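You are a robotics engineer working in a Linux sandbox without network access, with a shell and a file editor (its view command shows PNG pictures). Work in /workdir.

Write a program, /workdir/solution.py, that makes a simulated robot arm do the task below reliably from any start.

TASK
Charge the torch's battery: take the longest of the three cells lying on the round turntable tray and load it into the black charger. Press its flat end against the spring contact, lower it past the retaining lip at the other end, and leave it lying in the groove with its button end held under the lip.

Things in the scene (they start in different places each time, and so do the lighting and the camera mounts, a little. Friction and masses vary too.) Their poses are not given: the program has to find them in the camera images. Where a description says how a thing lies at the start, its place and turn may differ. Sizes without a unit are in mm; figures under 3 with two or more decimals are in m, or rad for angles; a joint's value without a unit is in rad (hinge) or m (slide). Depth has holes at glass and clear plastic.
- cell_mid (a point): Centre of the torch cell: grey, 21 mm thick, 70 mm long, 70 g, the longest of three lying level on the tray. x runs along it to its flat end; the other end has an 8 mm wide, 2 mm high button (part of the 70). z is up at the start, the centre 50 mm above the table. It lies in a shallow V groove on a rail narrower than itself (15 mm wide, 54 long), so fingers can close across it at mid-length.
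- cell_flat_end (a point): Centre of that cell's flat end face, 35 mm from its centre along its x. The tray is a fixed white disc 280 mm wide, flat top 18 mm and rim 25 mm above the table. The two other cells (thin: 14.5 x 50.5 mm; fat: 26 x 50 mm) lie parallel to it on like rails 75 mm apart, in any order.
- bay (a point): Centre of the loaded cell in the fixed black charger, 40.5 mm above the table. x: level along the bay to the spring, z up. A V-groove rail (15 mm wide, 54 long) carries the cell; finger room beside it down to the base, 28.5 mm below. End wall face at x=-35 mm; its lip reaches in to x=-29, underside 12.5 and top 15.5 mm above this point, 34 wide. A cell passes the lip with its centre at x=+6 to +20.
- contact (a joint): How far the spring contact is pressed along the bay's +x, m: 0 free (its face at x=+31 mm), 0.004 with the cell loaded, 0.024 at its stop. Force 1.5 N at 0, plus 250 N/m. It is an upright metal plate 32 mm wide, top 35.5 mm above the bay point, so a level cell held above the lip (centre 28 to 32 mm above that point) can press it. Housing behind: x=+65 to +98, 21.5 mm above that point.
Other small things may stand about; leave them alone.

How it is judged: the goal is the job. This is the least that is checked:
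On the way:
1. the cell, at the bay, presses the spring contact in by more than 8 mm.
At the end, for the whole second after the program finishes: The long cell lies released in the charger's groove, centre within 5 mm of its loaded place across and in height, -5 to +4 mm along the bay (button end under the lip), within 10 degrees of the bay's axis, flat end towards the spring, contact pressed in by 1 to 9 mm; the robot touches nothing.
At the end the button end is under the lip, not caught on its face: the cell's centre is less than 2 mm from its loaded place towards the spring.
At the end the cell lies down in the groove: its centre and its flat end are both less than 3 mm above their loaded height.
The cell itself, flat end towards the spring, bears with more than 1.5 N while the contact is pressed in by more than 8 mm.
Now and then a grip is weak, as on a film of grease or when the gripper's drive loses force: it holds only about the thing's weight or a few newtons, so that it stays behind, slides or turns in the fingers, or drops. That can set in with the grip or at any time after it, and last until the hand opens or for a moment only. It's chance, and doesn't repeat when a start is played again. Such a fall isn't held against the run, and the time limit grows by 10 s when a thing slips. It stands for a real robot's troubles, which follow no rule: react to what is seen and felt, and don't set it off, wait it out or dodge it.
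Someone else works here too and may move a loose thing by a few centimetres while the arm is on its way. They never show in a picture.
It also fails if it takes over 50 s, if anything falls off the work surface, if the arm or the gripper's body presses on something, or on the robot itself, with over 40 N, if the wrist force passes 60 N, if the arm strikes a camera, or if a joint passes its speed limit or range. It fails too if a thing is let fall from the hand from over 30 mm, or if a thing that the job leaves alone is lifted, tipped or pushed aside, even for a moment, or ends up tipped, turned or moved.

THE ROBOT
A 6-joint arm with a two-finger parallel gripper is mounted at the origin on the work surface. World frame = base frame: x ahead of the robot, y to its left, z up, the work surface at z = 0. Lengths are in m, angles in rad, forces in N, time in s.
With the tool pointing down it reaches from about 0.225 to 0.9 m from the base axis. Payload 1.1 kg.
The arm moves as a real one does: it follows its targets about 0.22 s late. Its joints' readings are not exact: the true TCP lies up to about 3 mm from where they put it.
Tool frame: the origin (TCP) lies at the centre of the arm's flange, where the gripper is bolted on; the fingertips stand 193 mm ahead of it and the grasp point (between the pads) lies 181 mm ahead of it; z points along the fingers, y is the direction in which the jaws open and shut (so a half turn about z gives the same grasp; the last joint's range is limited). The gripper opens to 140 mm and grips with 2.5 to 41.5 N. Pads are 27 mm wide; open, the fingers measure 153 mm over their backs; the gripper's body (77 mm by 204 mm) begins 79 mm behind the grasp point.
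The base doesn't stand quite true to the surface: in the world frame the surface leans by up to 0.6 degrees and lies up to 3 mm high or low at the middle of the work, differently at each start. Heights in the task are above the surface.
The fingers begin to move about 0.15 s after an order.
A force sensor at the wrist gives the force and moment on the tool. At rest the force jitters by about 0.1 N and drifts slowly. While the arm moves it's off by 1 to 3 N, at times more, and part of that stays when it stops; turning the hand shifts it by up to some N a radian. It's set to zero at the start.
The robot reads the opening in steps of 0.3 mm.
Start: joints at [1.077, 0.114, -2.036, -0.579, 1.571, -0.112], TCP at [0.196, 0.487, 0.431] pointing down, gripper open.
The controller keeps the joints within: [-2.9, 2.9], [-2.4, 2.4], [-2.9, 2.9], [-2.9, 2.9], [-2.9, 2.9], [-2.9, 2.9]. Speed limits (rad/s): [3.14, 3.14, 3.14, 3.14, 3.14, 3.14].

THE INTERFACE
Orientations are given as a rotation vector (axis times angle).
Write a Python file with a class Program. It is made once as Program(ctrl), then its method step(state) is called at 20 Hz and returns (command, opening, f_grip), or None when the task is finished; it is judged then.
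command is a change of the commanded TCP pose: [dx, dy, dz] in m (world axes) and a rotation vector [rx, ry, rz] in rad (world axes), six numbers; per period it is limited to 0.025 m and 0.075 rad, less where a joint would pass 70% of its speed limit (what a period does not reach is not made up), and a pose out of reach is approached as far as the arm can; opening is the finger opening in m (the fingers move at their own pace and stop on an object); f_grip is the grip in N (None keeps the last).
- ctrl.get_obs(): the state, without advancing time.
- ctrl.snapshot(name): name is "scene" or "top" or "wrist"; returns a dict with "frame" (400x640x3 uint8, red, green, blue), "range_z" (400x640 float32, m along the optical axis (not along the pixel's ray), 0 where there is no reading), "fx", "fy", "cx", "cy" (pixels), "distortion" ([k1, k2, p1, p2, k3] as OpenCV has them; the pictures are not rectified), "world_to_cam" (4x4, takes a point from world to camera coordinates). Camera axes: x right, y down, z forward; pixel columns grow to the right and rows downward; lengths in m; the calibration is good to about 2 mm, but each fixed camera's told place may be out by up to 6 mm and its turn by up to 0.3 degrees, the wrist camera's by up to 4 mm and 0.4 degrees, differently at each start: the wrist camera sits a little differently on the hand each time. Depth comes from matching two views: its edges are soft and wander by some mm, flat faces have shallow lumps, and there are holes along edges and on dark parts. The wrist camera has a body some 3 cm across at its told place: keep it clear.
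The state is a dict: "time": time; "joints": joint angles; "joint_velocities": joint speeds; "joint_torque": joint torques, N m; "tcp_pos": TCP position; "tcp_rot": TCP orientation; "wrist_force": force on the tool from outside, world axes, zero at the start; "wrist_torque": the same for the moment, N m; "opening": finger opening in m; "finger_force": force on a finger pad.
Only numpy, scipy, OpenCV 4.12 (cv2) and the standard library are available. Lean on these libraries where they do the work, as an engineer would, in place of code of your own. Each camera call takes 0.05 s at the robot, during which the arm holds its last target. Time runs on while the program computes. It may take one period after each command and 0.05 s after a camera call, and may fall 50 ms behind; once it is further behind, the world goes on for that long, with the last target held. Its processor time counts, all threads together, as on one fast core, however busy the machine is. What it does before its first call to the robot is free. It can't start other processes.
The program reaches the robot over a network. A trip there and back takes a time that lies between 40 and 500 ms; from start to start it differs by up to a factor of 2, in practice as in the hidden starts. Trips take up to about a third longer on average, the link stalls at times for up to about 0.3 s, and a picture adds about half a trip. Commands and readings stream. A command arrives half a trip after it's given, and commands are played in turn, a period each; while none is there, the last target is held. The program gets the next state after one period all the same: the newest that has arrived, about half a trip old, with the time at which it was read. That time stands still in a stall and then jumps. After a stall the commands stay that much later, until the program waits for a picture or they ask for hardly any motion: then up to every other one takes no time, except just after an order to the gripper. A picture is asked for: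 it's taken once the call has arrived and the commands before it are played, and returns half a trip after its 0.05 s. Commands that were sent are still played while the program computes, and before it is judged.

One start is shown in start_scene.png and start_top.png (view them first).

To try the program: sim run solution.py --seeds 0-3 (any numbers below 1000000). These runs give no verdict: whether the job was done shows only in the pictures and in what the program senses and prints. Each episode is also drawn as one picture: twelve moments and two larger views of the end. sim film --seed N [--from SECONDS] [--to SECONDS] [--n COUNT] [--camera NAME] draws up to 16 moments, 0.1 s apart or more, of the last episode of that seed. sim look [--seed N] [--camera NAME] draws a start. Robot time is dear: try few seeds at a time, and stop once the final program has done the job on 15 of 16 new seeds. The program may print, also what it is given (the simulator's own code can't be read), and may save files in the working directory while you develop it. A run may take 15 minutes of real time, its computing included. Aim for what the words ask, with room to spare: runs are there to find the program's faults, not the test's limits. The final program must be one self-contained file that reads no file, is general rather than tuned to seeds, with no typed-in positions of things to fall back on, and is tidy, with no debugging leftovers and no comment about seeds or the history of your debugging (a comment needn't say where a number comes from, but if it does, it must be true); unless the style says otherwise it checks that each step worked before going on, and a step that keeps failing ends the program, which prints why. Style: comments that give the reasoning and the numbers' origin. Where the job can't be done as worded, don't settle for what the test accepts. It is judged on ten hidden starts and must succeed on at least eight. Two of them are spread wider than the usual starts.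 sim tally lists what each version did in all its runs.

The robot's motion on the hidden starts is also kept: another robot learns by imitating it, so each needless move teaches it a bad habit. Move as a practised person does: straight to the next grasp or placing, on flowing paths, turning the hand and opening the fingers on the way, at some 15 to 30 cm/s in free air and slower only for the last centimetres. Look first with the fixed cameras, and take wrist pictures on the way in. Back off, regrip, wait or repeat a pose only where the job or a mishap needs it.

View /workdir/start_scene.png

View /workdir/start_top.png

```bash
cd /workdir; ls -la; sim --help; sim run --help; sim film --help; sim look --help; python3 -V; nproc
```

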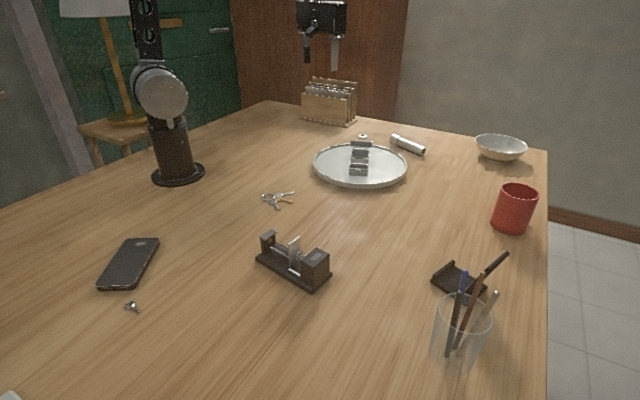

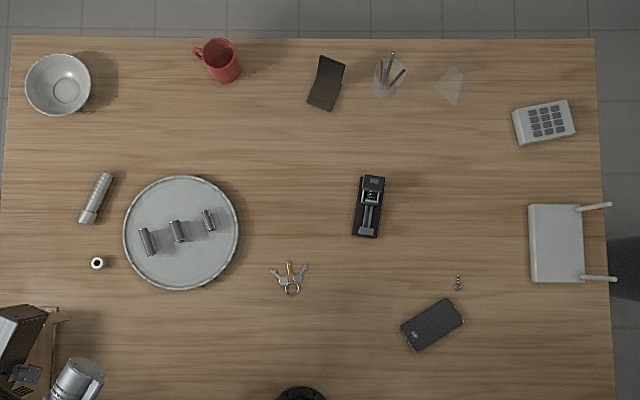

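```text
total 708
drwxr-xr-x  3 agent agent   4096 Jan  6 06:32 .
drwxr-xr-x 23 root  root    4096 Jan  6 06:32 ..
drwxr-xr-x  2 agent agent   4096 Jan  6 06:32 pics
-rw-r--r--  1 agent agent 361603 Jan  1  1970 start_scene.png
-rw-r--r--  1 agent agent 347427 Jan  1  1970 start_top.png
usage: sim [-h] {run,look,film,tally} ...

positional arguments:
  {run,look,film,tally}

options:
  -h, --help            show this help message and exit
usage: sim run [-h] [--seeds SEEDS] [--film] program

positional arguments:
  program

options:
  -h, --help     show this help message and exit
  --seeds SEEDS
  --film
usage: sim film [-h] [--seed SEED] [--from START] [--to STOP] [--n N]
                [--camera CAMERA]

options:
  -h, --help       show this help message and exit
  --seed SEED
  --from START
  --to STOP
  --n N
  --camera CAMERA
usage: sim look [-h] [--seed SEED] [--camera CAMERA]

options:
  -h, --help       show this help message and exit
  --seed SEED
  --camera CAMERA
Python 3.13.15
4
```

```bash
cd /workdir; mkdir -p data; cat > probe.py <<'E'
import numpy as np, pickle, time, os
class Program:
    def __init__(s, ctrl):
        s.c=ctrl; s.n=0
    def step(s, st):
        if s.n==0:
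            d={'st':st}
            for k in ('top','scene','wrist'):
                d[k]=s.c.snapshot(k); print(k, s.c.get_obs()['time'])
            print(st)
            for k in ('top','scene','wrist'): print(k,{a:b for a,b in d[k].items() if a not in('frame','range_z')})
            i=0
            while os.path.exists(f'/workdir/data/p{i}.pkl'): i+=1
            pickle.dump(d,open(f'/workdir/data/p{i}.pkl','wb'))
        s.n+=1
        return None
E
sim run probe.py --seeds 0-3; ls data pics; python3 -c "import cv2,scipy,matplotlib"
```

```text
seed 0: ran (1.77 s)
  peaks (forces smoothed over 0.04 s; joint_speed as a share of its limit): {'wrist_N': 0.02, 'joint_speed': 0.0}
  printed:
    top 0.125
    scene 0.2833
    wrist 0.4333
    {'time': 0.0, 'joints': array([ 1.07699308,  0.11381249, -2.0369631 , -0.57775785,  1.57080556,
           -0.11202146]), 'joint_velocities': array([ 2.30308714e-04, -4.92153691e-04,  2.39677110e-04, -6.50487565e-04,
           -7.24726878e-04,  8.20127038e-05]), 'joint_torque': array([  0.01712947, -14.63459274,  10.21712351,  -2.1890694 ,
            -0.01660872,   0.01886564]), 'tcp_pos': array([0.19544293, 0.48688951, 0.43052613]), 'tcp_rot': array([ 2.60172423,  1.75903446, -0.00309678]), 'wrist_force': array([0., 0., 0.]), 'wrist_torque': array([-8.00901081e-05, -1.12689341e-03,  6.81669542e-04]), 'finger_force': 0.0, 'opening': 0.13974}
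    top {'fx': 490.33928942938655, 'fy': 490.33928942938655, 'cx': 319.4880129508851, 'cy': 202.23084563438587, 'distortion': array([0.03581263, 0.        , 0.        , 0.        , 0.        ]), 'world_to_cam': array([[-0.00734079, -0.99996677, -0.00354555, -0.03303913],
           [-0.99422084,  0.00767827, -0.10707928,  0.52032377],
           [ 0.10710294,  0.00273901, -0.99424416,  1.1488427 ],
           [ 0.        ,  0.        ,  0.        ,  1.        ]])}
    scene {'fx': 343.69511530485124, 'fy': 343.69511530485124, 'cx': 324.15418707499225, 'cy': 201.3950538333998, 'distortion': array([-0.0220504,  0.       ,  0.       ,  0.       ,  0.       ]), 'world_to_cam': array([[ 0.88638835,  0.46293319,  0.00292497, -0.43645441],
           [ 0.26430183, -0.50085703, -0.82418856, -0.09857658],
           [-0.38007925,  0.73132421, -0.56630792,  0.97950127],
           [ 0.        ,  0.        ,  0.        ,  1.        ]])}
    wrist {'fx': 290.630313984247, 'fy': 290.630313984247, 'cx': 320.1688037096288, 'cy': 200.04124686392518, 'distortion': array([-0.01681541,  0.        ,  0.        ,  0.        ,  0.        ]), 'world_to_cam': array([[ 9.28342246e-01, -3.71726604e-01,  7.44444314e-05,
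             2.60522347e-03],
           [-3.58912862e-01, -8.96289310e-01,  2.60474625e-01,
             4.72299345e-01],
           [-9.67586239e-02, -2.41836317e-01, -9.65480691e-01,
             5.52869594e-01],
           [ 0.00000000e+00,  0.00000000e+00,  0.00000000e+00,
             1.00000000e+00]])}
seed 1: ran (1.72 s)
  peaks (forces smoothed over 0.04 s; joint_speed as a share of its limit): {'wrist_N': 0.01, 'joint_speed': 0.0}
  printed:
    top 0.1083
    scene 0.2583
    wrist 0.4
    {'time': 0.0, 'joints': array([ 1.07700807,  0.11447511, -2.03698438, -0.57776749,  1.5708114 ,
           -0.11199499]), 'joint_velocities': array([-0.00014703,  0.00011013, -0.00042662, -0.00013372,  0.00042383,
            0.00035463]), 'joint_torque': array([ -0.06035636, -12.63197063,  10.29516297,  -2.18912266,
             0.03172942,   0.04384736]), 'tcp_pos': array([0.19549115, 0.48699609, 0.43017208]), 'tcp_rot': array([ 2.60147854,  1.75884654, -0.0040385 ]), 'wrist_force': array([0., 0., 0.]), 'wrist_torque': array([0.01306134, 0.00870705, 0.00492165]), 'finger_force': 0.0, 'opening': 0.13974}
    top {'fx': 490.33928942938655, 'fy': 490.33928942938655, 'cx': 319.4880129508851, 'cy': 202.23084563438587, 'distortion': array([0.03581263, 0.        , 0.        , 0.        , 0.        ]), 'world_to_cam': array([[-2.00874070e-02, -9.99795464e-01, -2.35091941e-03,
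            -1.16453025e-02],
           [-9.93905703e-01,  2.02238766e-02, -1.08362578e-01,
             5.16388506e-01],
           [ 1.08387959e-01,  1.59869002e-04, -9.94108658e-01,
             1.16813365e+00],
           [ 0.00000000e+00,  0.00000000e+00,  0.00000000e+00,
             1.00000000e+00]])}
    scene {'fx': 343.69511530485124, 'fy': 343.69511530485124, 'cx': 324.15418707499225, 'cy': 201.3950538333998, 'distortion': array([-0.0220504,  0.       ,  0.       ,  0.       ,  0.       ]), 'world_to_cam': array([[ 8.92021945e-01,  4.51992090e-01,  1.67083345e-05,
            -4.42918943e-01],
           [ 2.33684469e-01, -4.61152699e-01, -8.55996353e-01,
            -8.14562901e-02],
           [-3.86895876e-01,  7.63571437e-01, -5.16981859e-01,
             9.75434689e-01],
           [ 0.00000000e+00,  0.00000000e+00,  0.00000000e+00,
             1.00000000e+00]])}
    wrist {'fx': 290.630313984247, 'fy': 290.630313984247, 'cx': 320.1688037096288, 'cy': 200.04124686392518, 'distortion': array([-0.01681541,  0.        ,  0.        ,  0.        ,  0.        ]), 'world_to_cam': array([[ 9.28344217e-01, -3.71721689e-01, -5.28543602e-06,
             2.62442299e-03],
           [-3.58823593e-01, -8.96135999e-01,  2.61124301e-01,
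             4.72135699e-01],
           [-9.70703029e-02, -2.42411339e-01, -9.65305185e-01,
             5.52828256e-01],
           [ 0.00000000e+00,  0.00000000e+00,  0.00000000e+00,
             1.00000000e+00]])}
seed 2: ran (1.79 s)
  peaks (forces smoothed over 0.04 s; joint_speed as a share of its limit): {'wrist_N': 0.02, 'joint_speed': 0.0}
  printed:
    top 0.1333
    scene 0.2917
    wrist 0.4583
    {'time': 0.0, 'joints': array([ 1.07701543,  0.11381998, -2.03572519, -0.57775575,  1.5707972 ,
           -0.11198715]), 'joint_velocities': array([-0.00010485, -0.00017977,  0.00054623,  0.00037155,  0.00050752,
           -0.00036459]), 'joint_torque': array([ 3.67619566e-02, -1.47806197e+01,  1.11214779e+01, -2.19051220e+00,
           -1.13921513e-02, -3.40131461e-02]), 'tcp_pos': array([0.19557882, 0.48716586, 0.43110609]), 'tcp_rot': array([ 2.60220174e+00,  1.75933464e+00, -1.38227490e-03]), 'wrist_force': array([0., 0., 0.]), 'wrist_torque': array([-0.00020051,  0.00189753,  0.00143091]), 'finger_force': 0.0, 'opening': 0.13974}
    top {'fx': 490.33928942938655, 'fy': 490.33928942938655, 'cx': 319.4880129508851, 'cy': 202.23084563438587, 'distortion': array([0.03581263, 0.        , 0.        , 0.        , 0.        ]), 'world_to_cam': array([[ 0.01450489, -0.99970465,  0.01949915, -0.04385199],
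           [-0.99339124, -0.01662839, -0.11356649,  0.52145803],
           [ 0.11385719, -0.01772302, -0.99333903,  1.16856777],
           [ 0.        ,  0.        ,  0.        ,  1.        ]])}
    scene {'fx': 343.69511530485124, 'fy': 343.69511530485124, 'cx': 324.15418707499225, 'cy': 201.3950538333998, 'distortion': array([-0.0220504,  0.       ,  0.       ,  0.       ,  0.       ]), 'world_to_cam': array([[ 0.8812779 ,  0.4723104 , -0.01649705, -0.43711048],
           [ 0.25503507, -0.50467488, -0.82477898, -0.10957586],
           [-0.39787734,  0.72265216, -0.56521454,  0.98136335],
           [ 0.        ,  0.        ,  0.        ,  1.        ]])}
    wrist {'fx': 290.630313984247, 'fy': 290.630313984247, 'cx': 320.1688037096288, 'cy': 200.04124686392518, 'distortion': array([-0.01681541,  0.        ,  0.        ,  0.        ,  0.        ]), 'world_to_cam': array([[ 9.28341853e-01, -3.71727530e-01,  2.18149204e-04,
             2.50409412e-03],
           [-3.59070295e-01, -8.96579885e-01,  2.59254763e-01,
             4.73141214e-01],
           [-9.61765448e-02, -2.40755378e-01, -9.65808946e-01,
             5.53037322e-01],
           [ 0.00000000e+00,  0.00000000e+00,  0.00000000e+00,
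             1.00000000e+00]])}
seed 3: ran (1.77 s)
  peaks (forces smoothed over 0.04 s; joint_speed as a share of its limit): {'wrist_N': 0.02, 'joint_speed': 0.0}
  printed:
    top 0.125
    scene 0.2833
    wrist 0.4417
    {'time': 0.0, 'joints': array([ 1.07699855,  0.11448536, -2.03573408, -0.57775835,  1.57081522,
           -0.11200051]), 'joint_velocities': array([-3.09831650e-04,  3.44209661e-04, -1.27451050e-05,  3.91040933e-04,
           -3.28884307e-04, -3.74126848e-04]), 'joint_torque': array([ 1.15471722e-01, -1.29401858e+01,  1.11043994e+01, -2.13608112e+00,
            1.91721339e-02, -6.67070038e-03]), 'tcp_pos': array([0.19564389, 0.48726969, 0.43075515]), 'tcp_rot': array([ 2.60195944e+00,  1.75916412e+00, -2.32967149e-03]), 'wrist_force': array([0., 0., 0.]), 'wrist_torque': array([-0.01028246,  0.00161052,  0.00783858]), 'finger_force': 0.0, 'opening': 0.13974}
    top {'fx': 490.33928942938655, 'fy': 490.33928942938655, 'cx': 319.4880129508851, 'cy': 202.23084563438587, 'distortion': array([0.03581263, 0.        , 0.        , 0.        , 0.        ]), 'world_to_cam': array([[ 0.02345203, -0.99966613, -0.01084591, -0.02218192],
           [-0.99550626, -0.02235608, -0.09201902,  0.49849651],
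           [ 0.09174582,  0.0129552 , -0.99569818,  1.17842997],
           [ 0.        ,  0.        ,  0.        ,  1.        ]])}
    scene {'fx': 343.69511530485124, 'fy': 343.69511530485124, 'cx': 324.15418707499225, 'cy': 201.3950538333998, 'distortion': array([-0.0220504,  0.       ,  0.       ,  0.       ,  0.       ]), 'world_to_cam': array([[ 0.88117706,  0.47275352,  0.00557717, -0.43646936],
           [ 0.27188272, -0.49704774, -0.82402872, -0.12140525],
           [-0.38679036,  0.72763154, -0.56652058,  0.9862342 ],
           [ 0.        ,  0.        ,  0.        ,  1.        ]])}
    wrist {'fx': 290.630313984247, 'fy': 290.630313984247, 'cx': 320.1688037096288, 'cy': 200.04124686392518, 'distortion': array([-0.01681541,  0.        ,  0.        ,  0.        ,  0.        ]), 'world_to_cam': array([[ 9.28339270e-01, -3.71734014e-01,  1.47448078e-04,
             2.52255600e-03],
           [-3.58994437e-01, -8.96421361e-01,  2.59907173e-01,
             4.72983322e-01],
           [-9.64841610e-02, -2.41334968e-01, -9.65633595e-01,
             5.52990704e-01],
           [ 0.00000000e+00,  0.00000000e+00,  0.00000000e+00,
             1.00000000e+00]])}
4 run
data:
p0.pkl
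p1.pkl
p2.pkl
p3.pkl

pics:
Traceback (most recent call last):
  File "<string>", line 1, in <module>
    import cv2,scipy,matplotlib
ModuleNotFoundError: No module named 'matplotlib'
```

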